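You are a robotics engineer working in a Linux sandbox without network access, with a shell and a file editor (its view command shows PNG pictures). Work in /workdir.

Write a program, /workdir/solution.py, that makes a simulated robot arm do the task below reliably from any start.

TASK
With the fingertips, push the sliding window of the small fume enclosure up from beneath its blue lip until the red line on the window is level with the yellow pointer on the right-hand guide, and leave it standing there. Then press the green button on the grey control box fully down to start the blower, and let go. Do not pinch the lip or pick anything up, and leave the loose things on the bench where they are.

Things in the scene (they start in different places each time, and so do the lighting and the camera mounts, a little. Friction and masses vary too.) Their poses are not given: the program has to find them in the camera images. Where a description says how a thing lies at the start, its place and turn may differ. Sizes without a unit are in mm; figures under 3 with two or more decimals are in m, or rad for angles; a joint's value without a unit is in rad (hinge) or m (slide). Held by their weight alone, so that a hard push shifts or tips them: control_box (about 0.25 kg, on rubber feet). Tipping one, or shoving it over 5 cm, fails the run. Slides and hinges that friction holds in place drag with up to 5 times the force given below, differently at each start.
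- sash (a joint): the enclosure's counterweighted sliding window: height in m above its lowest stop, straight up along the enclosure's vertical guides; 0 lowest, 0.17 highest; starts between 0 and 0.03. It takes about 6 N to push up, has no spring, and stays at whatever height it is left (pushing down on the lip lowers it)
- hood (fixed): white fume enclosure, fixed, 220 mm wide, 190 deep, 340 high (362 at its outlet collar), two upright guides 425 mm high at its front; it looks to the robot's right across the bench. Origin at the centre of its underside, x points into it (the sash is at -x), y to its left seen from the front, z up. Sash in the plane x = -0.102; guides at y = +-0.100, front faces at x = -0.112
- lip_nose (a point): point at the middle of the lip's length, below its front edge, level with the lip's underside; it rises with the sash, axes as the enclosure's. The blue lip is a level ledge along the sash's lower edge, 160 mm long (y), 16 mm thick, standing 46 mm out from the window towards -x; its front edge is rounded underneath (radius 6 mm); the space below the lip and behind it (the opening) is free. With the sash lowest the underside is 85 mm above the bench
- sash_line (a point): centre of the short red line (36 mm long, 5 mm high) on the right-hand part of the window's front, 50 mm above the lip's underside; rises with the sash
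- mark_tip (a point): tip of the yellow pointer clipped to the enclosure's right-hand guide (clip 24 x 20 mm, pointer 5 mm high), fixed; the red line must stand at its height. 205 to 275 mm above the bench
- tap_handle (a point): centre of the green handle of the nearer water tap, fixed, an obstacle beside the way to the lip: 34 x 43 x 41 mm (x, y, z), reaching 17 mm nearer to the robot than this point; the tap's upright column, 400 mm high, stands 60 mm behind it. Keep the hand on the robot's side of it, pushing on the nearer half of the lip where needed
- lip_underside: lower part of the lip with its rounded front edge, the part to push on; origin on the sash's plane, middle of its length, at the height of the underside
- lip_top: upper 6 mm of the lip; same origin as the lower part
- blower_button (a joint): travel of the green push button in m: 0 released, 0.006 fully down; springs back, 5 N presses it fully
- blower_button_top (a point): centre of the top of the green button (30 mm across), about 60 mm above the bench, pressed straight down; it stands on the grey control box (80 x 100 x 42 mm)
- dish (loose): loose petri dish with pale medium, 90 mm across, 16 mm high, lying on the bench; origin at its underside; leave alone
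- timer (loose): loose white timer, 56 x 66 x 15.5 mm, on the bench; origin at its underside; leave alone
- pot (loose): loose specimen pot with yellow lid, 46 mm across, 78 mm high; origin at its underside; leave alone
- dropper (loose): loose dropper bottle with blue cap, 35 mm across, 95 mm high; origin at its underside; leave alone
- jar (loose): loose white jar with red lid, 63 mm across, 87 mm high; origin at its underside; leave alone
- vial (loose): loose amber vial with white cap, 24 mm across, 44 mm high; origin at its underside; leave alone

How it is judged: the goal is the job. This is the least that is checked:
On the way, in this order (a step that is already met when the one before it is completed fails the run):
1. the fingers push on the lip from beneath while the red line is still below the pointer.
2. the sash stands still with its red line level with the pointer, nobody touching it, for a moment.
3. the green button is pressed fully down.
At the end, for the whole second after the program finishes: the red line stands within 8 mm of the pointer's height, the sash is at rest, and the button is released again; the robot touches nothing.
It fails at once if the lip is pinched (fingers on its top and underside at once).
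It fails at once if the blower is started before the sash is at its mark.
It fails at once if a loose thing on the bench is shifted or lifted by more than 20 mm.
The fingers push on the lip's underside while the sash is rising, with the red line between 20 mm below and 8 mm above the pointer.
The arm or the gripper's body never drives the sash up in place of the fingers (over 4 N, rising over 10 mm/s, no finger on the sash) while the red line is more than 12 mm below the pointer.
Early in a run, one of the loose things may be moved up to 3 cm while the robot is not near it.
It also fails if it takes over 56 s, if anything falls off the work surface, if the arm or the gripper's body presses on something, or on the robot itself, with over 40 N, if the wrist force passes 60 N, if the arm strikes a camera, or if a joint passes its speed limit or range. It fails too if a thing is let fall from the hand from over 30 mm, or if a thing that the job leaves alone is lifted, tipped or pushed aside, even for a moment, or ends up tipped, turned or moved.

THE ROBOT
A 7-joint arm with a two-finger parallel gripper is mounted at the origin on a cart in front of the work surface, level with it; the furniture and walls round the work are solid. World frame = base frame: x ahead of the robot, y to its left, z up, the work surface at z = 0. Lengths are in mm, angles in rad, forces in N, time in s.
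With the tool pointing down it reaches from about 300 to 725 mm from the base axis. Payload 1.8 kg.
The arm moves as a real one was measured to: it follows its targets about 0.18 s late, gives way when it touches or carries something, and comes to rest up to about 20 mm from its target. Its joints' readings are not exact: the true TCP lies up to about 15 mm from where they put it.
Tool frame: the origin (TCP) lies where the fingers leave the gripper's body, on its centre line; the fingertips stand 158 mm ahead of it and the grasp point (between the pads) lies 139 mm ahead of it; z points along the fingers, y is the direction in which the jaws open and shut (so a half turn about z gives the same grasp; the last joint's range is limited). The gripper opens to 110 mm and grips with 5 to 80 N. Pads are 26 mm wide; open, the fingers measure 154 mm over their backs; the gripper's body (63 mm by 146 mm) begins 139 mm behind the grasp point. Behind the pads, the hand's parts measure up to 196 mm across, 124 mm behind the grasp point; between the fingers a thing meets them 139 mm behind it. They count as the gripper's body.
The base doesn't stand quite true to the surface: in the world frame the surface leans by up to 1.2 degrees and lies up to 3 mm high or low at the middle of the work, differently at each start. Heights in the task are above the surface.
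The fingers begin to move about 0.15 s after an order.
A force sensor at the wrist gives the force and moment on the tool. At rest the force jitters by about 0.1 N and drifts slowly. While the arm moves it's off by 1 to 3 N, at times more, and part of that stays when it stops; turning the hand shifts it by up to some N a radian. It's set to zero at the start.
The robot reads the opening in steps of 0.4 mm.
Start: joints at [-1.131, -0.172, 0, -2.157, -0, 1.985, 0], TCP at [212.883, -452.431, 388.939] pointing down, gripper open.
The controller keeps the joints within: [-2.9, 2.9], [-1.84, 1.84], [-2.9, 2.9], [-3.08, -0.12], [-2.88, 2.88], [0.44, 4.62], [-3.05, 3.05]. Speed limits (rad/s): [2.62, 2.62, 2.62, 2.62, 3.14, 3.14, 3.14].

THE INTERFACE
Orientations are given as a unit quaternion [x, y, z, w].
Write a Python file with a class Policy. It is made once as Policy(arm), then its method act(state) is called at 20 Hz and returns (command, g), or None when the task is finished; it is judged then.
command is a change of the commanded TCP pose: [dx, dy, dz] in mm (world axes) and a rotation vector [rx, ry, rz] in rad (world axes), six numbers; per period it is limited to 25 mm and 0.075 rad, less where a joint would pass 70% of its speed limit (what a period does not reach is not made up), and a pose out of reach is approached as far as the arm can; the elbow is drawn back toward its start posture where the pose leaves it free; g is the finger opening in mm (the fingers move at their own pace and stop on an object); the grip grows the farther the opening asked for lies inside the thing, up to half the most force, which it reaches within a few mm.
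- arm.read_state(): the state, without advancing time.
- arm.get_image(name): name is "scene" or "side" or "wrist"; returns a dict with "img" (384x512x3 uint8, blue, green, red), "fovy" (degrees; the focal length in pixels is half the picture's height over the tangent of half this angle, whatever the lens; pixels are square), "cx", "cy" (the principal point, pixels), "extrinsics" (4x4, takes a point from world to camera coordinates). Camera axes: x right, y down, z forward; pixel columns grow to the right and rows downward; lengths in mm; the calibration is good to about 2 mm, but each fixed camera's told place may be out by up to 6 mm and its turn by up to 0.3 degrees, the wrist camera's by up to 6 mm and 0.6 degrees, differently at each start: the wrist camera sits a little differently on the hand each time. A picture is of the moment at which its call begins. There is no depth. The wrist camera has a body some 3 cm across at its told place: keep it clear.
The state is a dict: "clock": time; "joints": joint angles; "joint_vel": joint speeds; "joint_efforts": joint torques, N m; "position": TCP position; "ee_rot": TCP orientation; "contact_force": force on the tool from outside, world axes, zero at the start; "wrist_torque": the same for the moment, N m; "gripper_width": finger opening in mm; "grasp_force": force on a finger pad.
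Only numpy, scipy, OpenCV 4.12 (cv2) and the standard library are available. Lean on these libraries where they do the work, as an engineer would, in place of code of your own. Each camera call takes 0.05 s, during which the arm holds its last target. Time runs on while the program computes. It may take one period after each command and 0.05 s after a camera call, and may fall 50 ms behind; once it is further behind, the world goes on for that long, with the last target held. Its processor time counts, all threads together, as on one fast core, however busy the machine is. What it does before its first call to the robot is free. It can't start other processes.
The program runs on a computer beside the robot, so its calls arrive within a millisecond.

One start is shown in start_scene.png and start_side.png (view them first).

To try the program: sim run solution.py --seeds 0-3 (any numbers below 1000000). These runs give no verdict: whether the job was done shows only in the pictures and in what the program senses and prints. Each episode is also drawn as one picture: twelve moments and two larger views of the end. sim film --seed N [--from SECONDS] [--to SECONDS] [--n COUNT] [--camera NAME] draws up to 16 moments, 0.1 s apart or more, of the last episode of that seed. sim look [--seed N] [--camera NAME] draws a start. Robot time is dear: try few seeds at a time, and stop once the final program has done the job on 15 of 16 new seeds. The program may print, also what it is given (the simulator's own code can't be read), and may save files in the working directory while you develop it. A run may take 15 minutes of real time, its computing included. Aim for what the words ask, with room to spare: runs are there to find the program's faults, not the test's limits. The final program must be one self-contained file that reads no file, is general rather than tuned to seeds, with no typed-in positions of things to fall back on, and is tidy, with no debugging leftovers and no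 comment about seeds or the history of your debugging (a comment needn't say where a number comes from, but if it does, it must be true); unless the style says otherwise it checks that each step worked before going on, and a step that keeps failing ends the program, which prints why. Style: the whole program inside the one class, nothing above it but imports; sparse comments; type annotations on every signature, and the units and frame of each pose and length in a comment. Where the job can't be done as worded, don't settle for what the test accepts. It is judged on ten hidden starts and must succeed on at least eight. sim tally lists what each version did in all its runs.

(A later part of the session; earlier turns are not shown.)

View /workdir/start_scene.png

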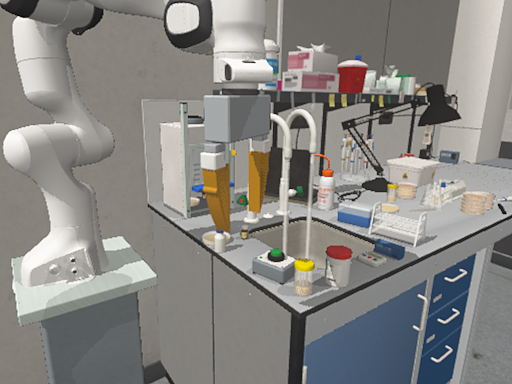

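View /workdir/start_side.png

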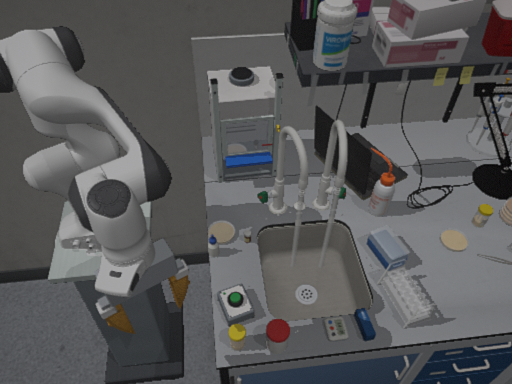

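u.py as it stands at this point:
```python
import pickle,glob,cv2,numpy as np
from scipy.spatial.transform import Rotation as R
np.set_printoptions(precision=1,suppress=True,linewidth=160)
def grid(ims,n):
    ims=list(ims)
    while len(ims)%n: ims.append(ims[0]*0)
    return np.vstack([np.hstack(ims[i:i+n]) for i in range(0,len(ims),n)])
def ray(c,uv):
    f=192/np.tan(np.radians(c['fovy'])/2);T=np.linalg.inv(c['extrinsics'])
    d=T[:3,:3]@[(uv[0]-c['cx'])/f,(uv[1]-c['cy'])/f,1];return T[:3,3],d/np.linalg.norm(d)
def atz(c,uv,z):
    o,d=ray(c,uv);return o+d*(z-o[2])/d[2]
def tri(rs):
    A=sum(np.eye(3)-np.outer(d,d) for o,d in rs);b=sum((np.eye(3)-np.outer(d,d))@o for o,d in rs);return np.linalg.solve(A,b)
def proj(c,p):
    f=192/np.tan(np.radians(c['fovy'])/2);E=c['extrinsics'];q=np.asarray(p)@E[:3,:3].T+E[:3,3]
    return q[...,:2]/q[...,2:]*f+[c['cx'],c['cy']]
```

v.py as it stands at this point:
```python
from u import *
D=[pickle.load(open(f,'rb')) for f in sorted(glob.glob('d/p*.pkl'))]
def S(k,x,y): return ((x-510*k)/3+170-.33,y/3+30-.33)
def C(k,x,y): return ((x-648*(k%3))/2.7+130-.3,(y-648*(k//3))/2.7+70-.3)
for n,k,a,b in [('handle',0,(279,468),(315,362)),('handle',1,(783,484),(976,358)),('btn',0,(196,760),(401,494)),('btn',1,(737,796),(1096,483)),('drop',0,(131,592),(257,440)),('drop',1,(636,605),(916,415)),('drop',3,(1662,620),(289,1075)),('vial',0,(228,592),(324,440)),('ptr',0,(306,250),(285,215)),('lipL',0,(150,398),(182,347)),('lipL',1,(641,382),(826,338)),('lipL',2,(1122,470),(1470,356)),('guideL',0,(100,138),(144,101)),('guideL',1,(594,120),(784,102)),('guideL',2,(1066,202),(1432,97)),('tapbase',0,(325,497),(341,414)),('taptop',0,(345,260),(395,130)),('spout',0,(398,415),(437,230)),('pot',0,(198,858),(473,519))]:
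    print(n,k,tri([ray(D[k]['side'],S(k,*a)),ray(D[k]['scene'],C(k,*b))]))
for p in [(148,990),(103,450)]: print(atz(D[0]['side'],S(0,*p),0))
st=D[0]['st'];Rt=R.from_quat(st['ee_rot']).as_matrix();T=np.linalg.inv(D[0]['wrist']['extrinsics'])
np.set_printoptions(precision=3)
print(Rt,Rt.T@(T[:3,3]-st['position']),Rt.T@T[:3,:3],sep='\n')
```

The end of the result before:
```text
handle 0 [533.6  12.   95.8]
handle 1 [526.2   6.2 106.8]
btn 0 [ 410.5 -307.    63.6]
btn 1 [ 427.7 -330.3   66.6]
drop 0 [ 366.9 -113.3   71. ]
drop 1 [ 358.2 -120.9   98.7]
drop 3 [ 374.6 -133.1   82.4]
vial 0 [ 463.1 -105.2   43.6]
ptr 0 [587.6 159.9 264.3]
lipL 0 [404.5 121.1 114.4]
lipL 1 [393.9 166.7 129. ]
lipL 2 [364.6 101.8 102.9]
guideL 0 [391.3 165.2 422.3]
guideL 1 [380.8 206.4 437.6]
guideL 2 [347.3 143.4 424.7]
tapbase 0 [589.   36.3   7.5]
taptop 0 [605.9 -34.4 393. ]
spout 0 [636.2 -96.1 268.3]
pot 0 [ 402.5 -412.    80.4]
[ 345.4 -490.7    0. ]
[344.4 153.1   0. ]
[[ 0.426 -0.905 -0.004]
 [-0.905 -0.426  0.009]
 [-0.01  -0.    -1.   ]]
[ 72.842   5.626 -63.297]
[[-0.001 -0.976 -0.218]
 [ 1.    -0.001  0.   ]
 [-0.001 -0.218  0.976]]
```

```bash
cd /workdir; cat > k.py <<'E'
from u import *
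from scipy.spatial.transform import Slerp
A=[0,0,0,82.5,-82.5,0,88];Dd=[333,0,316,0,384,0,0];AL=np.array([0,-1,1,1,-1,1,1])*np.pi/2
def fk(q):
    T=np.eye(4);o=[]
    for a,d,al,t in zip(A,Dd,AL,q):
        c,s,ca,sa=np.cos(t),np.sin(t),np.cos(al),np.sin(al)
        T=T@np.array([[c,-s,0,a],[s*ca,c*ca,-sa,-d*sa],[s*sa,c*sa,ca,d*ca],[0,0,0,1]]);o.append(T)
    return o
q0=np.array([-1.131,-.172,0,-2.157,0,1.985,0])
T7=fk(q0)[-1];Tt=np.eye(4);Tt[:3,3]=[212.883,-452.431,388.939];c,s=np.cos(-1.131),np.sin(-1.131);Tt[:3,:3]=[[c,s,0],[s,-c,0],[0,0,-1]]
X=np.linalg.inv(T7)@Tt
def step(q,p,Rm):
    for i in range(6):
        F=fk(q);T=F[-1]@X
        J=np.array([np.r_[np.cross(f[:3,2],T[:3,3]-f[:3,3])/1000,f[:3,2]] for f in F]).T
        e=np.r_[(p-T[:3,3])/1000,R.from_matrix(Rm@T[:3,:3].T).as_rotvec()]
        Ji=np.linalg.pinv(J);q=q+Ji@e+(np.eye(7)-Ji@J)@(q0-q)*.03
    return q
def ori(yaw,pitch):
    yaw,pitch=np.radians([yaw,pitch]);h=np.array([np.cos(yaw),np.sin(yaw),0]);u=np.array([0,0,1.])
    z=h*np.cos(pitch)-u*np.sin(pitch);x=h*np.sin(pitch)+u*np.cos(pitch);return np.c_[x,np.cross(z,x),z]
if __name__=='__main__':
  np.set_printoptions(precision=2);print(X)
  for y0 in (-64.8,295.2):
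    q=q0.copy();cur=np.array([212.9,-452.4,231,y0,90])
    for w in [(400,-150,260,90,60),(420,0,170,90,28),(420,100,60,90,28),(420,150,60,100,25),(400,120,60,80,25),(420,150,210,90,25),(420,0,230,90,25),(410,-310,150,90,90),(410,-310,60,0,90)]:
        w=np.array(w,float);Q=[]
        for t in np.linspace(0,1,40):
            v=cur+(w-cur)*t;Rm=ori(*v[3:]);q=step(q,v[:3]-158*Rm[:,2],Rm);Q.append(q)
        cur=w;F=fk(q);print(w,q,np.abs(np.diff(Q,axis=0)).max()*39,'elbow',F[3][:3,3].round(),'wr',F[5][:3,3].round(),F[6][:3,3].round())
E
python3 k.py
```

```text
[[  1.    -0.    -0.     0.08]
 [ -0.     1.    -0.     0.  ]
 [  0.     0.     1.   190.5 ]
 [  0.     0.     0.     1.  ]]
[ 400. -150.  260.   90.   60.] [-0.62 -0.12 -0.05 -2.06  0.39  1.6  -2.33] 2.460721346593756 elbow [ 34. -30. 656.] wr [ 336. -272.  592.] [ 400. -324.  562.]
[420.   0. 170.  90.  28.] [-1.02  0.21  0.4  -2.22  0.74  1.62 -2.53] 0.9105117394547483 elbow [ 100. -103.  626.] wr [ 369. -274.  397.] [ 420. -308.  334.]
[420. 100.  60.  90.  28.] [-1.18  0.44  0.76 -2.4   0.77  2.05 -2.57] 0.6044596848525936 elbow [ 125. -153.  593.] wr [ 372. -173.  289.] [ 420. -208.  224.]
[420. 150.  60. 100.  25.] [-1.55  1.13  1.19 -2.32 -0.07  2.2  -1.98] 1.4690073977531592 elbow [  84. -297.  439.] wr [ 393. -161.  239.] [ 475. -161.  207.]
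[400. 120.  60.  80.  25.] [-2.    1.27  1.19 -2.67 -0.36  2.48 -1.73] 0.4682035771268471 elbow [ -59. -315.  397.] wr [ 261. -170.  220.] [ 345. -191.  207.]
[420. 150. 210.  90.  25.] [-1.92  1.28  1.59 -2.53 -0.19  2.2  -1.53] 0.4384858574257773 elbow [ -26. -312.  425.] wr [ 332. -167.  354.] [ 420. -166.  357.]
[420.   0. 230.  90.  25.] [-2.03  1.06  1.55 -2.24  0.02  1.83 -1.81] 0.4093041754190301 elbow [ -47. -285.  485.] wr [ 334. -307.  396.] [ 420. -316.  377.]
[ 410. -310.  150.   90.   90.] [-2.23  0.61  1.72 -2.2  -0.67  2.   -1.73] 0.9103536626939335 elbow [ -40. -185.  599.] wr [ 323. -296.  498.] [ 410. -310.  498.]
[ 410. -310.   60.    0.   90.] [-1.    0.09  0.35 -2.33 -0.05  2.41 -0.61] 5.819443565764663 elbow [ 81. -74. 641.] wr [ 338. -259.  408.] [ 410. -310.  408.]
[ 400. -150.  260.   90.   60.] [-1.   -0.12  0.3  -2.06  0.43  1.58  3.92] 4.559259134476741 elbow [ 42. -20. 656.] wr [ 338. -270.  593.] [ 400. -324.  562.]
[420.   0. 170.  90.  28.] [-0.78  0.2   0.15 -2.21  0.77  1.58  3.73] 0.45393843605392636 elbow [109. -91. 627.] wr [ 371. -273.  398.] [ 420. -308.  334.]
[420. 100.  60.  90.  28.] [-0.61  0.33  0.2  -2.37  0.95  1.89  3.59] 0.31438096310160635 elbow [157. -90. 605.] wr [ 382. -171.  294.] [ 420. -208.  224.]
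[420. 150.  60. 100.  25.] [-0.5   0.44  0.2  -2.25  0.9   1.82  3.6 ] 0.13665873585704835 elbow [190. -84. 585.] wr [ 431. -135.  279.] [ 475. -161.  207.]
[400. 120.  60.  80.  25.] [-0.7   0.25  0.26 -2.58  1.14  1.95  3.49] 0.3499520594926788 elbow [132. -84. 620.] wr [ 321. -151.  282.] [ 345. -191.  207.]
[420. 150. 210.  90.  25.] [-0.75 -0.03  0.39 -2.44  1.03  1.67  3.81] 0.3845776176496023 elbow [ 70. -22. 651.] wr [ 365. -137.  420.] [ 420. -166.  357.]
[420.   0. 230.  90.  25.] [-0.83  0.14  0.17 -2.17  0.79  1.45  3.79] 0.357195024319517 elbow [ 94. -81. 635.] wr [ 367. -286.  441.] [ 420. -316.  377.]
[ 410. -310.  150.   90.   90.] [-0.98 -0.06  0.33 -2.24  0.02  2.19  4.05] 1.0862465626184106 elbow [ 55. -35. 653.] wr [ 341. -256.  498.] [ 410. -310.  498.]
[ 410. -310.   60.    0.   90.] [-0.69  0.09  0.04 -2.33 -0.01  2.42  5.64] 1.6143181732417862 elbow [ 86. -67. 641.] wr [ 340. -257.  408.] [ 410. -310.  408.]
```

```bash
cd /workdir; cat > v.py <<'E'
from u import *
D=[pickle.load(open(f,'rb')) for f in sorted(glob.glob('d/p*.pkl'))]
for d in D:
    c=d['side'];hsv=cv2.cvtColor(c['img'],cv2.COLOR_BGR2HSV);print()
    for nm,lo,hi,z in (('blue',(100,170,35),(122,255,255),108),('green',(55,120,40),(85,255,255),60)):
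      m=cv2.inRange(hsv,lo,hi)
      for k in cv2.findContours(m,0,1)[0]:
        if cv2.contourArea(k)<25: continue
        P=np.array([atz(c,p,z)[:2] for p in k[:,0]],np.float32);r=cv2.minAreaRect(P)
        mm=np.zeros_like(m);cv2.drawContours(mm,[k],0,1,-1)
        print(nm,np.r_[r[0],r[1],r[2]],np.percentile(hsv[mm>0],[10,50,90],axis=0).T.ravel())
E
python3 v.py
```

```text

blue [ 734.9 -483.3   30.    52.3    5.3] [105.  105.  106.  165.5 173.  189.   39.5  89.   92. ]
blue [487.7 142.8 159.   55.3   4.6] [107. 108. 109. 199. 205. 212. 102. 138. 140.]
blue [954.1 859.8  67.5  61.8  77. ] [ 99.  100.  100.  189.4 218.  232.   73.7  80.   84. ]
green [ 410.6 -308.8   31.6   28.1   83.6] [ 65.   66.   67.  173.6 181.  194.4  65.6 114.  118. ]
green [537.   39.   44.1  26.7  81.5] [ 70.   74.   75.  154.5 207.  242.   44.5  60.5  73. ]
green [808.6  21.9  46.1  14.5  68.1] [ 68.   72.5  74.  132.6 194.  225.5  50.9  69.5  74.2]

blue [ 725.4 -465.1   29.9   83.3    3.7] [105.  106.  107.  169.  174.  185.1  47.   98.  101. ]
blue [473.2 190.2  55.8 159.2  79.5] [108.  109.  110.  199.  210.  223.7  74.   78.  144. ]
blue [1023.9  987.5  216.5  130.    73.4] [100.  101.  102.  170.7 210.5 235.   74.   76.   79.3]
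green [ 426.4 -327.1   30.6   30.1   80. ] [ 67.   68.   68.  161.  171.  185.   60.2 119.  125. ]
green [531.3  51.   45.4  29.9  80.1] [ 72.   75.   76.  145.1 202.  255.   45.   52.   73. ]

blue [ 735.1 -460.3   31.    83.6    4.7] [105.  105.  106.1 169.  173.  186.   45.  114.  116. ]
blue [445.7 103.   55.5 156.5  83.7] [109.  109.  110.  195.5 210.  222.   84.   86.   90. ]
blue [1009.3  991.8  217.1  126.5   73.9] [100.  101.  101.  167.  212.  231.9  81.   84.   90. ]
green [ 409.  -317.    27.7   27.9   81. ] [ 67.   67.   68.  119.  128.  176.6  74.6 160.  164. ]
green [542.1  53.4  32.2  46.4  20.4] [ 72.   75.   76.  144.4 202.  240.   45.   52.   81. ]
green [810.4  43.7  47.8  16.6  74.2] [ 72.   74.   75.  140.3 185.5 227.9  45.1  81.5  93. ]
green [1000.  1454.2  191.5   16.1   75.6] [ 68.   69.   71.  138.  159.  179.2  48.8  63.   69. ]

blue [ 731.1 -467.5   30.5   82.5    3.7] [105.  106.  107.  168.  173.  187.3  44.   99.  102. ]
blue [474.  131.2 160.7  55.5   1.5] [108. 108. 109. 200. 209. 216.  74. 133. 135.]
blue [1020.   959.6  211.4  124.9   73.3] [100.  101.  102.  166.8 209.  236.   67.   69.   72. ]
green [ 403.2 -338.7   30.3   27.3   84.2] [ 67.   68.   68.  159.7 175.  187.   69.7 131.  136.3]
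green [540.3  38.2  32.6  45.1  21.9] [ 71.   74.   76.1 152.5 203.  241.4  45.   54.   72.1]

blue [ 733.1 -482.6   25.7   52.8    1.2] [104.8 105.  106.  170.  175.  201.4  38.8  74.  111. ]
blue [ 830.1 -257.6   10.9   92.1   16.9] [106.  107.  108.  167.3 178.5 193.   43.   47.   51. ]
blue [508.8 117.9  56.  155.9  85.7] [108.  108.  109.  201.  207.  214.   93.1 151.  162. ]
blue [982.3 994.2 180.9  96.   75.2] [ 99.  100.  101.  184.8 219.  240.   68.   70.   73. ]
green [ 424.5 -246.2   30.6   28.7   84.2] [ 66.  67.  68. 167. 177. 189.  63. 144. 150.]
green [534.2  48.6  25.9  46.7   5.8] [ 71.   74.   75.  165.4 208.  250.   45.6  58.5  81.7]
green [804.1  37.   44.8  17.8  68.6] [ 70.6  74.   76.  156.2 193.  235.4  44.6  77.   83.4]

blue [480.  156.6  48.1 158.7  82. ] [108.  108.  110.  177.  190.  194.   92.  145.  147.6]
blue [977.5 905.7 168.8  92.5  72.1] [101.  102.  102.  175.5 185.  194.   67.   68.   70. ]
green [ 411.5 -310.8   24.8   28.2   81.9] [ 65.   66.   67.  137.6 152.  159.   88.6 127.  131.8]
green [535.9  45.3  44.2  16.8  82.3] [ 71.   72.   73.  123.5 129.  141.   56.5  64.   76.5]
```

```bash
cd /workdir; cat > probe2.py <<'E'
import numpy as np, pickle, cv2, time
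from scipy.spatial.transform import Rotation as R
np.set_printoptions(precision=2,suppress=True,linewidth=200)
def ray(c,uv):
    f=192/np.tan(np.radians(c['fovy'])/2);T=np.linalg.inv(c['extrinsics'])
    d=T[:3,:3]@[(uv[0]-c['cx'])/f,(uv[1]-c['cy'])/f,1];return T[:3,3],d/np.linalg.norm(d)
def atz(c,uv,z):
    o,d=ray(c,uv);return o+d*(z-o[2])/d[2]
def ori(yaw,pitch):
    yaw,pitch=np.radians([yaw,pitch]);h=np.array([np.cos(yaw),np.sin(yaw),0]);u=np.array([0,0,1.])
    z=h*np.cos(pitch)-u*np.sin(pitch);x=h*np.sin(pitch)+u*np.cos(pitch);return np.c_[x,np.cross(z,x),z]
class Policy:
    def __init__(s, arm): s.arm=arm;s.gen=s.run();s.g=0;s.log=[]
    def act(s, st):
        s.st=st
        return next(s.gen,None)
    def go(s,w,T):
        a=s.cur.copy();w=np.array(w,float);n=int(T*20)
        for i in range(1,n+1):
            t=i/n;t=t*t*(3-2*t);v=a+(w-a)*t
            R0=ori(*s.cur[3:]);R1=ori(*v[3:])
            d=np.r_[v[:3]-158*R1[:,2]-s.cur[:3]+158*R0[:,2],R.from_matrix(R1@R0.T).as_rotvec()];s.cur=v
            yield d,s.g
        for i in range(12): yield np.zeros(6),s.g
        Rm=R.from_quat(s.st['ee_rot']).as_matrix()
        print(w,'err',s.st['position']+158*Rm[:,2]-w[:3],np.degrees(R.from_matrix(Rm@R1.T).as_rotvec()),'q',s.st['joints'],'F',s.st['contact_force'],s.st['gripper_width'])
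        d={n:s.arm.get_image(n) for n in ("scene","side","wrist")};d['st']=s.st;s.log.append(d)
    def run(s):
        c=s.arm.get_image('side');m=cv2.inRange(cv2.cvtColor(c['img'],cv2.COLOR_BGR2HSV),(100,160,35),(122,255,255))
        for k in cv2.findContours(m,0,1)[0]:
            if cv2.contourArea(k)<200: continue
            r=cv2.minAreaRect(np.array([atz(c,p,108)[:2] for p in cv2.convexHull(k)[:,0]],np.float32))
            if abs(max(r[1])-160)<15 and abs(min(r[1])-55)<15: x,y=r[0];yaw=r[2] if r[2]>45 else r[2]+90
        print(x,y,yaw)
        s.cur=np.array([212.883,-452.431,388.939-158,-64.8,90])
        yield from s.go([390,-150,230,82,60],3.5)
        yield from s.go([410,y-190,220,82,28],1.6)
        yield from s.go([410,y-110,220,82,28],1.)
        yield from s.go([410,y-130,120,82,28],1.2)
        yield from s.go([410,y-80,90,82,28],1.)
        pickle.dump(s.log,open(f'd/q{int(x)}_{int(y)}.pkl','wb'))
E
sim run probe2.py --seeds 0-2; cat > v.py <<'E'
from u import *
D=[pickle.load(open(f,'rb')) for f in sorted(glob.glob('d/q*.pkl'))]
cv2.imwrite('a.png',grid([d['wrist']['img'] for L in D for d in L[1:]],4))
cv2.imwrite('b.png',grid([L[i][n]['img'] for L in D for n in ('scene','side') for i in (2,4)],4))
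E
python3 v.py
```

View /workdir/a.png

View /workdir/b.png

```text
seed 0: ran (13.4 s)
  peaks (forces smoothed over 0.04 s; joint_speed as a share of its limit): {'wrist_N': 0.7, 'joint_speed': 0.33}
  printed:
    472.25433349609375 190.3631134033203 79.45008850097656
    [ 390. -150.  230.   82.   60.] err [ -1.68  -1.62 -11.1 ] [-0.98  0.81 -0.65] q [-0.47 -0.19 -0.22 -2.24  0.39  1.77 -2.23] F [-4.97 -8.07 -2.33] 0.378
    [410.     0.36 220.    82.    28.  ] err [  0.03  -3.5  -11.83] [-1.21  1.42  0.03] q [-0.54  0.   -0.15 -2.34  0.83  1.58 -2.46] F [-4.48 -6.15 -3.81] 0.378
    [410.    80.36 220.    82.    28.  ] err [-3.41 -1.47 -6.73] [0.61 0.17 1.88] q [-0.5  -0.1  -0.04 -2.48  0.94  1.65 -2.46] F [-4.26 -6.35 -3.58] 0.378
    [410.    60.36 120.    82.    28.  ] err [-7.99  2.89 -4.16] [0.34 1.42 0.57] q [-0.51  0.12 -0.04 -2.49  0.97  1.78 -2.63] F [-4.71 -6.14 -3.63] 0.378
    [410.   110.36  90.    82.    28.  ] err [-3.94 -0.12 -1.06] [0.67 1.33 0.66] q [-0.5   0.16  0.06 -2.54  1.08  1.88 -2.67] F [-4.35 -6.2  -3.74] 0.378
seed 1: ran (13.4 s)
  peaks (forces smoothed over 0.04 s; joint_speed as a share of its limit): {'wrist_N': 0.74, 'joint_speed': 0.33}
  printed:
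    487.249267578125 143.22415161132812 94.59137630462646
    [ 390. -150.  230.   82.   60.] err [ -1.68  -1.62 -11.11] [-0.98  0.81 -0.65] q [-0.47 -0.19 -0.22 -2.24  0.39  1.77 -2.23] F [-2.65  5.02  1.29] 0.378
    [410.   -46.78 220.    82.    28.  ] err [ -2.5   -0.42 -13.39] [-1.05  1.38 -0.18] q [-0.62  0.08 -0.14 -2.24  0.79  1.52 -2.49] F [-3.11  2.31  1.59] 0.378
    [410.    33.22 220.    82.    28.  ] err [-3.72 -1.5  -6.2 ] [0.74 0.11 1.89] q [-0.61 -0.03 -0.02 -2.39  0.87  1.58 -2.49] F [-2.89  2.08  1.8 ] 0.378
    [410.    13.22 120.    82.    28.  ] err [-7.91  3.84 -3.53] [0.48 1.33 0.64] q [-0.64  0.18 -0.01 -2.4   0.88  1.73 -2.63] F [-2.77  2.2   1.86] 0.378
    [410.    63.22  90.    82.    28.  ] err [-4.23 -0.19 -1.07] [0.67 1.33 0.67] q [-0.64  0.21  0.09 -2.46  0.97  1.83 -2.67] F [-2.84  1.98  1.67] 0.378
seed 2: ran (13.4 s)
  peaks (forces smoothed over 0.04 s; joint_speed as a share of its limit): {'wrist_N': 0.7, 'joint_speed': 0.33}
  printed:
    445.7970886230469 103.0755386352539 83.57027435302734
    [ 390. -150.  230.   82.   60.] err [ -1.68  -1.62 -11.09] [-0.98  0.81 -0.65] q [-0.47 -0.19 -0.22 -2.24  0.39  1.77 -2.23] F [-1.86  1.13  0.66] 0.378
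    [410.   -86.92 220.    82.    28.  ] err [ -2.06   0.47 -12.57] [-1.    1.12 -0.23] q [-0.69  0.16 -0.13 -2.14  0.76  1.47 -2.51] F [-2.05  0.25  0.41] 0.378
    [410.    -6.92 220.    82.    28.  ] err [-3.91 -1.63 -5.95] [0.81 0.05 1.88] q [-0.7   0.04 -0.01 -2.3   0.82  1.53 -2.51] F [-2.03  0.48  0.69] 0.378
    [410.   -26.92 120.    82.    28.  ] err [-6.98  4.4  -3.16] [0.57 1.23 0.53] q [-0.74  0.24  0.03 -2.31  0.82  1.68 -2.63] F [-2.05  0.38  0.45] 0.378
    [410.    23.08  90.    82.    28.  ] err [-4.45 -0.23 -1.19] [0.68 1.33 0.67] q [-0.74  0.26  0.12 -2.39  0.89  1.79 -2.66] F [-1.8   0.3   0.76] 0.378
seed 0 drawn, picture: /workdir/pics/film_9_0.png
seed 1 drawn, picture: /workdir/pics/film_9_1.png
seed 2 drawn, picture: /workdir/pics/film_9_2.png
3 run
```

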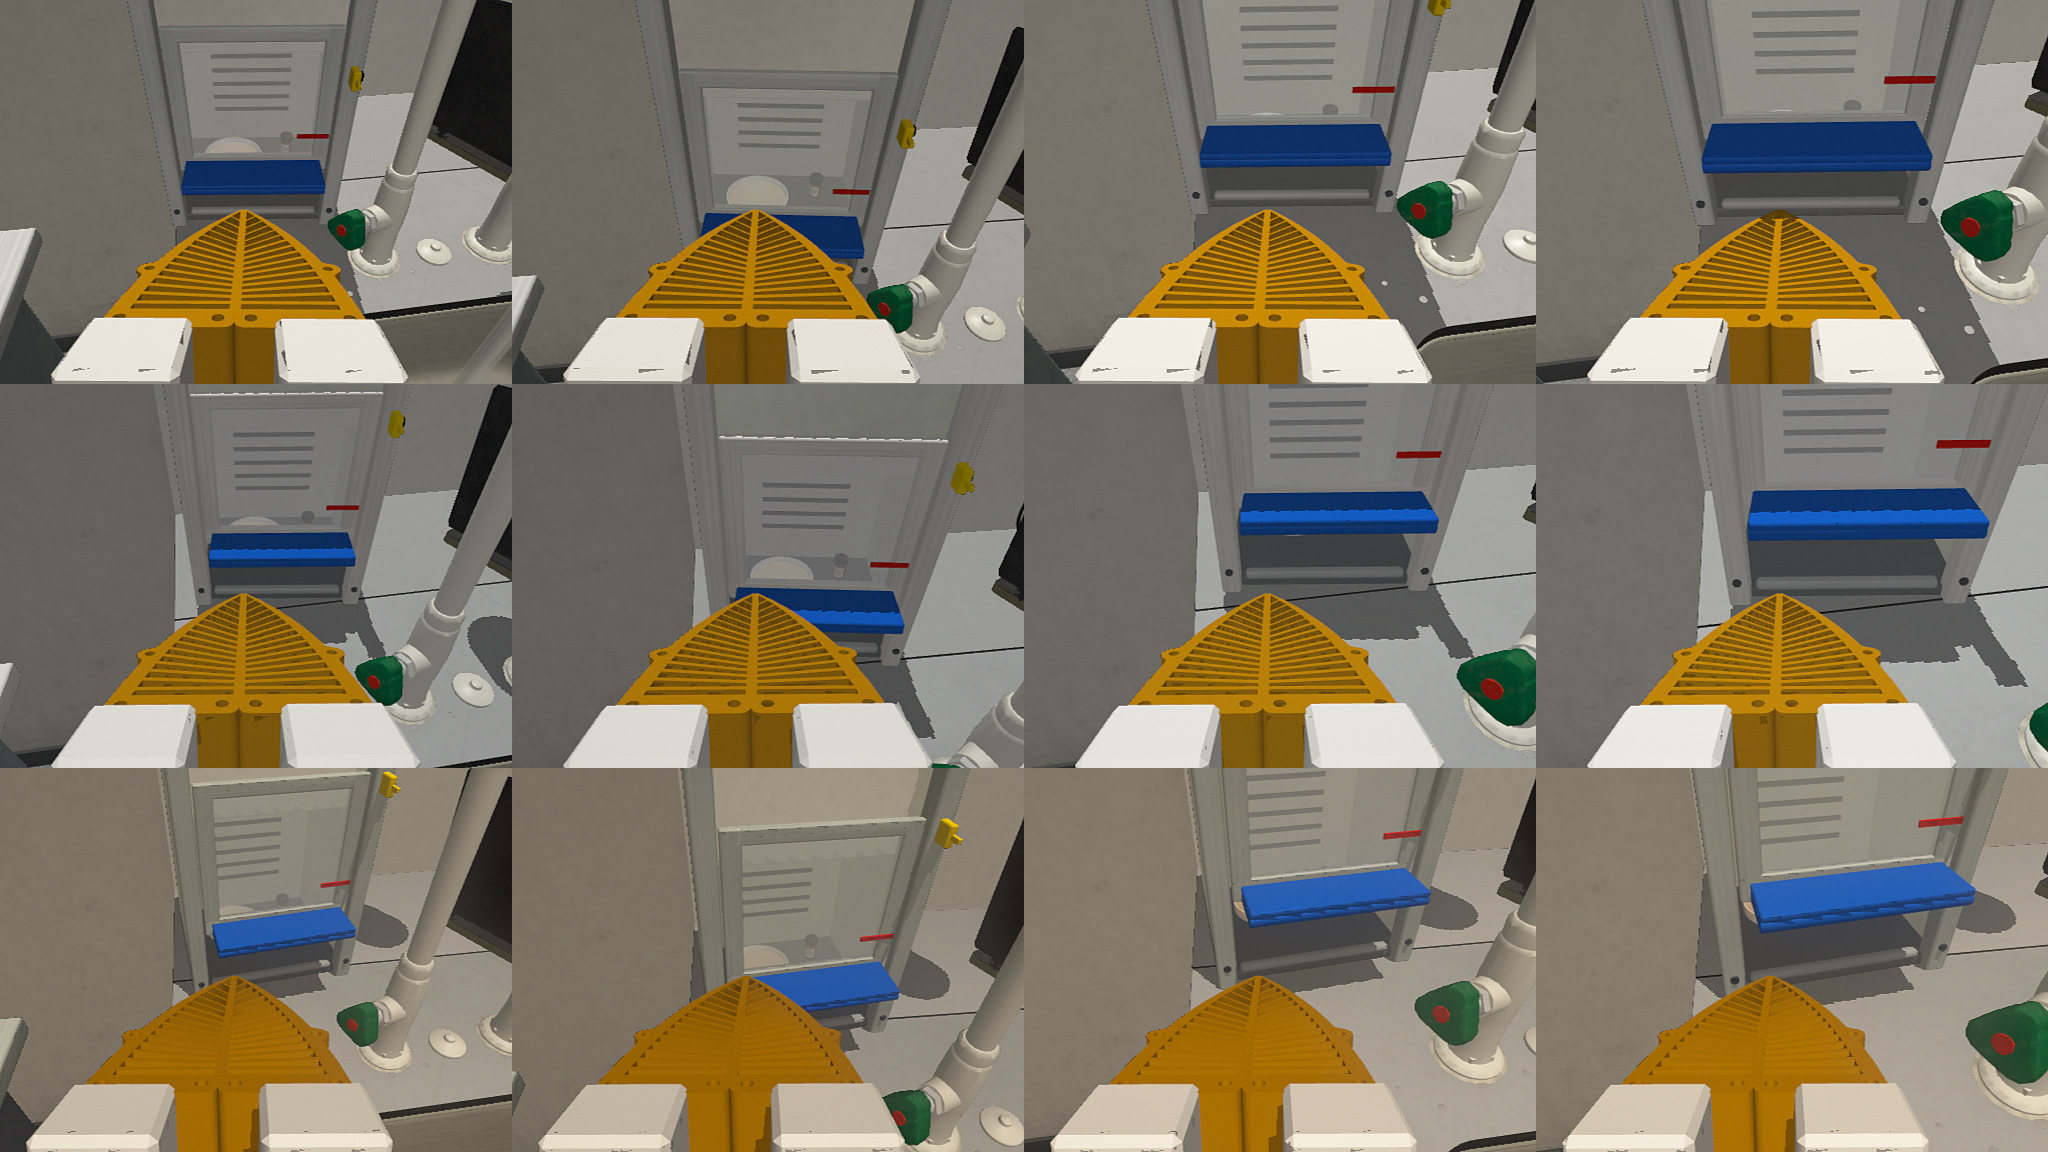

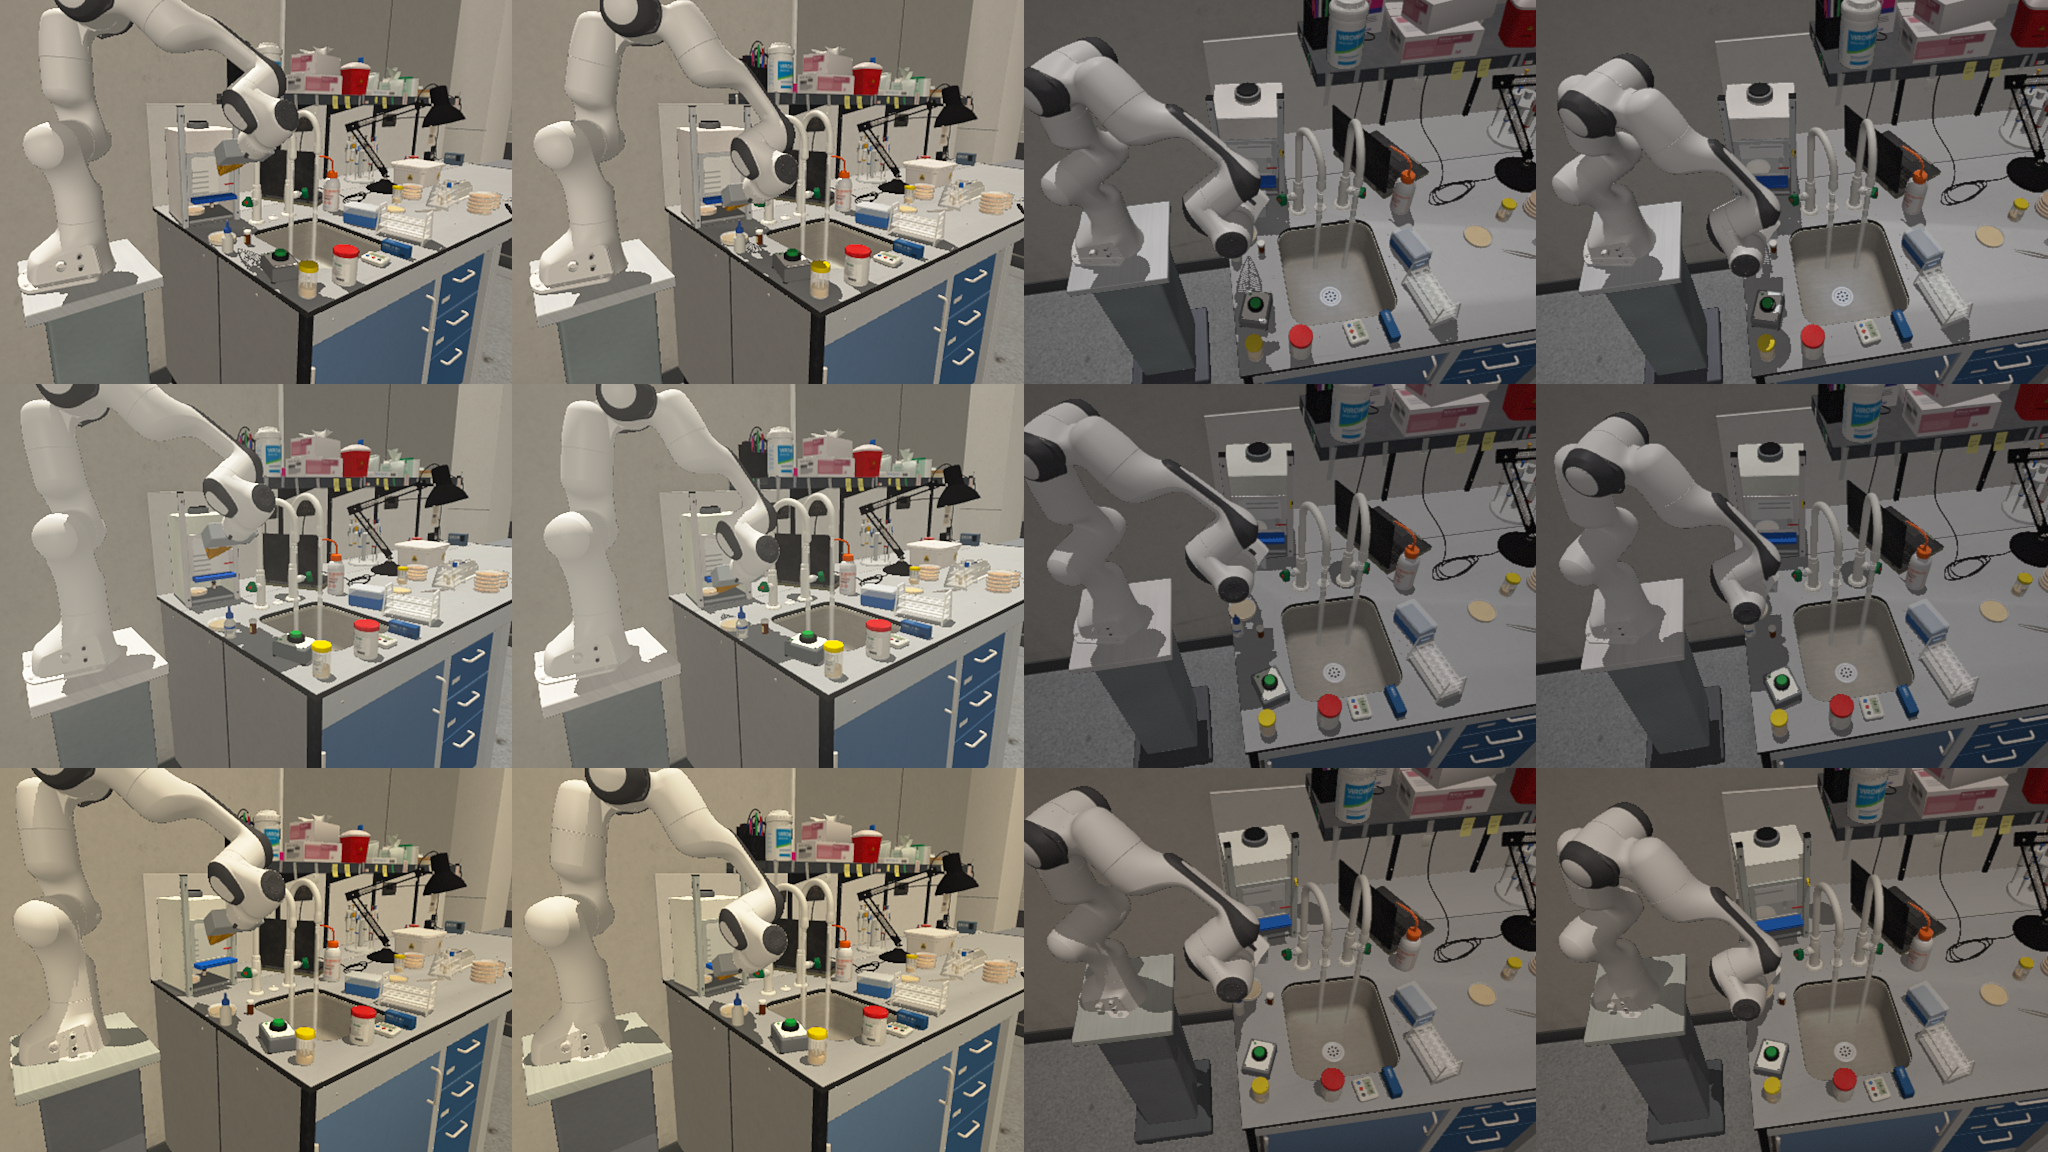

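```bash
cd /workdir; cat > v.py <<'E'
from u import *
from scipy.optimize import least_squares
import time
D=[pickle.load(open(f,'rb')) for f in sorted(glob.glob('d/q*.pkl'))]
prof=[(46,0),(46,16),(0,16)]+[(6-6*np.cos(a),6-6*np.sin(a)) for a in np.linspace(0,np.pi/2,5)]
M=np.array([(x,y,z) for x,z in prof for y in(-80,80)])
ang=np.arange(48)*np.pi/24;N=np.c_[np.cos(ang),np.sin(ang)]
def big(m):
    ks=cv2.findContours(m,0,1)[0]
    return max(ks,key=cv2.contourArea)[:,0].astype(float) if ks else None
crops=[]
for L in D:
  print()
  for d in L[1:]:
    c=d['wrist'];hsv=cv2.cvtColor(c['img'],cv2.COLOR_BGR2HSV)
    k=big(cv2.inRange(hsv,(100,130,30),(122,255,255)))
    sup=(k@N.T).max(0)+.3
    r=least_squares(lambda p:(proj(c,M@R.from_euler('z',p[3],degrees=True).as_matrix().T+p[:3])@N.T).max(0)-sup,[470,130,100,90])
    p=r.x;Rh=R.from_euler('z',p[3],degrees=True).as_matrix()
    def onp(uv,x):
        o,dd=ray(c,uv);o=Rh.T@(o-p[:3]);dd=Rh.T@dd;return o+dd*(x-o[0])/dd[0]
    m=cv2.inRange(hsv,(0,100,40),(8,255,255))|cv2.inRange(hsv,(170,100,40),(180,255,255));m[200:]=0
    k=big(m);P=np.array([onp(u,44) for u in k])
    m=cv2.inRange(hsv,(22,120,50),(34,255,255));m[200:]=0;k2=big(m)
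    print(p,'rms %.2f'%np.sqrt(np.mean(r.fun**2)),'line',P.mean(0),np.ptp(P,axis=0),'ptr',None if k2 is None else onp(k2.mean(0),30)+[0,0,p[2]])
    if k2 is not None and d is not L[3]:
        crops.append(cv2.resize(cv2.getRectSubPix(c['img'],(51,51),tuple(k2.mean(0).round())),None,fx=10,fy=10,interpolation=cv2.INTER_CUBIC))
cv2.imwrite('a.png',grid(crops,3))
E
python3 v.py
```

View /workdir/a.png

```text

[436.   70.   81.3  81.3] rms 0.27 line [ 44.  -68.4  51.9] [ 0.  35.4  5.8] ptr [  30.  -101.3  209.6]
[ 525.9  255.3 -110.6   56.6] rms 4.67 line [ 44.  -37.7  95.5] [ 0.  56.6 27.7] ptr [ 30.  -96.1 116.6]
[436.9  70.5  83.9  81.6] rms 0.32 line [ 44.  -68.   51.3] [ 0.  35.7  5.6] ptr [  30.  -101.7  205. ]
[437.6  71.2  84.6  81.7] rms 0.50 line [ 44.  -68.   51.6] [ 0.  36.   5.9] ptr None

[468.5 150.7  95.2  80.9] rms 0.32 line [ 44.  -67.8  52.7] [ 0.  35.7  5.5] ptr [  30.  -100.9  244.5]
[475.9 170.   85.7  72.2] rms 4.31 line [ 44.  -62.9  56. ] [ 0.  35.7 10.4] ptr [ 30. -97. 244.]
[470.2 152.8  97.9  81.1] rms 0.39 line [ 44.  -67.7  51.7] [ 0.  36.1  5.6] ptr None
[471.5 153.1  99.1  81.4] rms 0.47 line [ 44.  -67.8  51.6] [ 0.  36.3  5.5] ptr None

[477.2 118.6  88.4  93. ] rms 0.47 line [ 44.  -67.1  52.1] [ 0.  35.9  6.8] ptr [  30.  -101.7  252.8]
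[507.3 174.7  41.1  85.6] rms 4.93 line [ 44.  -56.7  62.4] [ 0.  39.  11.2] ptr [ 30.  -96.2 235.8]
[478.4 120.4  91.   92.9] rms 0.53 line [ 44.  -66.8  51.7] [ 0.  35.7  6.3] ptr None
[479.2 120.7  92.5  92.9] rms 0.57 line [ 44.  -66.4  51.6] [ 0.  35.9  6.2] ptr None
```

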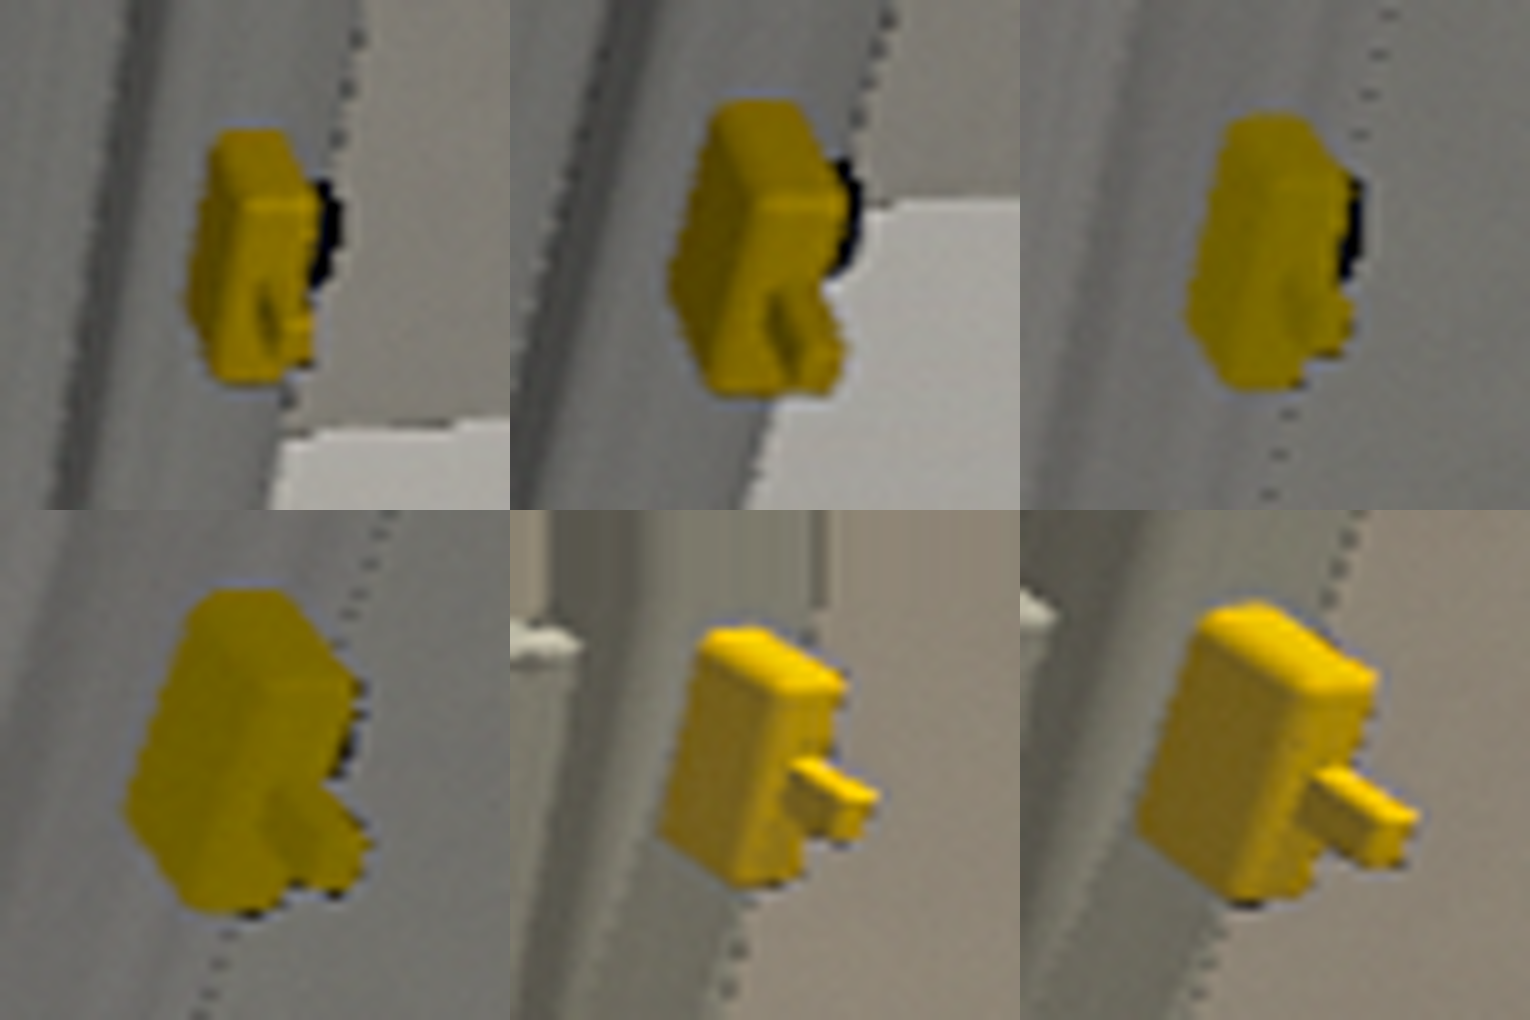

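```bash
cd /workdir; cat > fit.py <<'E'
from u import *
from scipy.optimize import least_squares
D=[pickle.load(open(f,'rb')) for f in sorted(glob.glob('d/q*.pkl'))]
ang=np.arange(48)*np.pi/24;N=np.c_[np.cos(ang),np.sin(ang)]
def big(m):
    ks=cv2.findContours(m.astype(np.uint8),0,1)[0]
    if not ks: return None
    k=max(ks,key=cv2.contourArea)[:,0]
    if k[:,1].min()<2 or len(k)<40: return None
    return (((k+.5)/4-.5)@N.T).max(0)+.1
obs=[]
for i,L in enumerate(D):
  for j,d in enumerate(L):
    if j==0: continue
    c=d['wrist'];im=cv2.resize(c['img'],None,fx=4,fy=4).astype(float);b,g,r=im.transpose(2,0,1)
    def half(s,top=1536):
        s=s.copy();s[top:]=0;m=s>30
        return big(s>.5*np.percentile(s[m],35)) if m.sum()>50 else None
    obs.append((i,c,half(b-r) if j!=2 else None,half(r-np.maximum(g,b)-np.abs(g-b),800),half(np.minimum(r,g)-b-12,600)))
def box(x0,x1,y,w,z,h): return np.array([(x,y+a*w/2,z+b*h/2) for x in(x0,x1) for a in(-1,1) for b in(-1,1)])
names='k1 lipd linex liney cx0 cx1 cy cw ch px pw pz'.split()
x0=np.r_[0,46,44,-68,20,36,-101,8,22,8,4,0, 437,70,84,81,207, 470,152,98,81,244, 478,120,91,93,252, np.zeros(18)]
def res(x):
    k1,ld,lx,ly,c0,c1,cy,cw,ch,px,pw,pz=x[:12];o=[]
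    prof=[(ld,0),(ld,16),(0,16)]+[(6-6*np.cos(a),6-6*np.sin(a)) for a in np.linspace(0,np.pi/2,5)]
    M=np.array([(a,y,z) for a,z in prof for y in(-80,80)])
    for i,c,*S in obs:
        p=x[12+5*i:17+5*i];e=x[27+6*i:33+6*i];h=p[4]-p[2]
        for s,P in zip(S,(M,box(lx,lx+.5,ly,36,50,5),np.vstack([box(c0,c1,cy,cw,h,ch),box(px,c0,cy,pw,h+pz,5)]))):
            if s is None: continue
            W=R.from_euler('z',p[3],degrees=True).apply(P)+p[:3];E=c['extrinsics'];q=R.from_rotvec(e[:3]*.005).apply(W@E[:3,:3].T+E[:3,3])+e[3:]*3
            n=q[:,:2]/q[:,2:];n=n*(1+k1*(n**2).sum(1,keepdims=True));uv=n*192/np.tan(np.radians(c['fovy'])/2)+[c['cx'],c['cy']]
            o.append((uv@N.T).max(0)-s)
    return np.r_[np.concatenate(o),x[27:]*1.5]
r=least_squares(res,x0);np.set_printoptions(precision=2)
print(dict(zip(names,r.x.round(3).tolist())),r.x[12:27].reshape(3,5),r.x[27:].reshape(3,6),np.sqrt(np.mean(r.fun**2)),sep='\n')
E
python3 fit.py
```

```text
{'k1': 0.022, 'lipd': 46.082, 'linex': 45.891, 'liney': -68.84, 'cx0': 23.403, 'cx1': 38.616, 'cy': -100.777, 'cw': 6.076, 'ch': 18.86, 'px': 10.999, 'pw': 2.714, 'pz': 1.216}
[[439.48  71.68  89.61  81.77 215.18]
 [474.18 153.87 106.12  80.73 252.38]
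 [483.7  123.84 101.05  93.62 263.21]]
[[-3.99 -1.06  0.3  -0.13 -0.45  0.48]
 [-5.02 -2.26 -1.12  0.02 -0.11  0.58]
 [-5.43 -1.63  0.27 -0.5   0.29  0.28]]
0.5509015485369614
```

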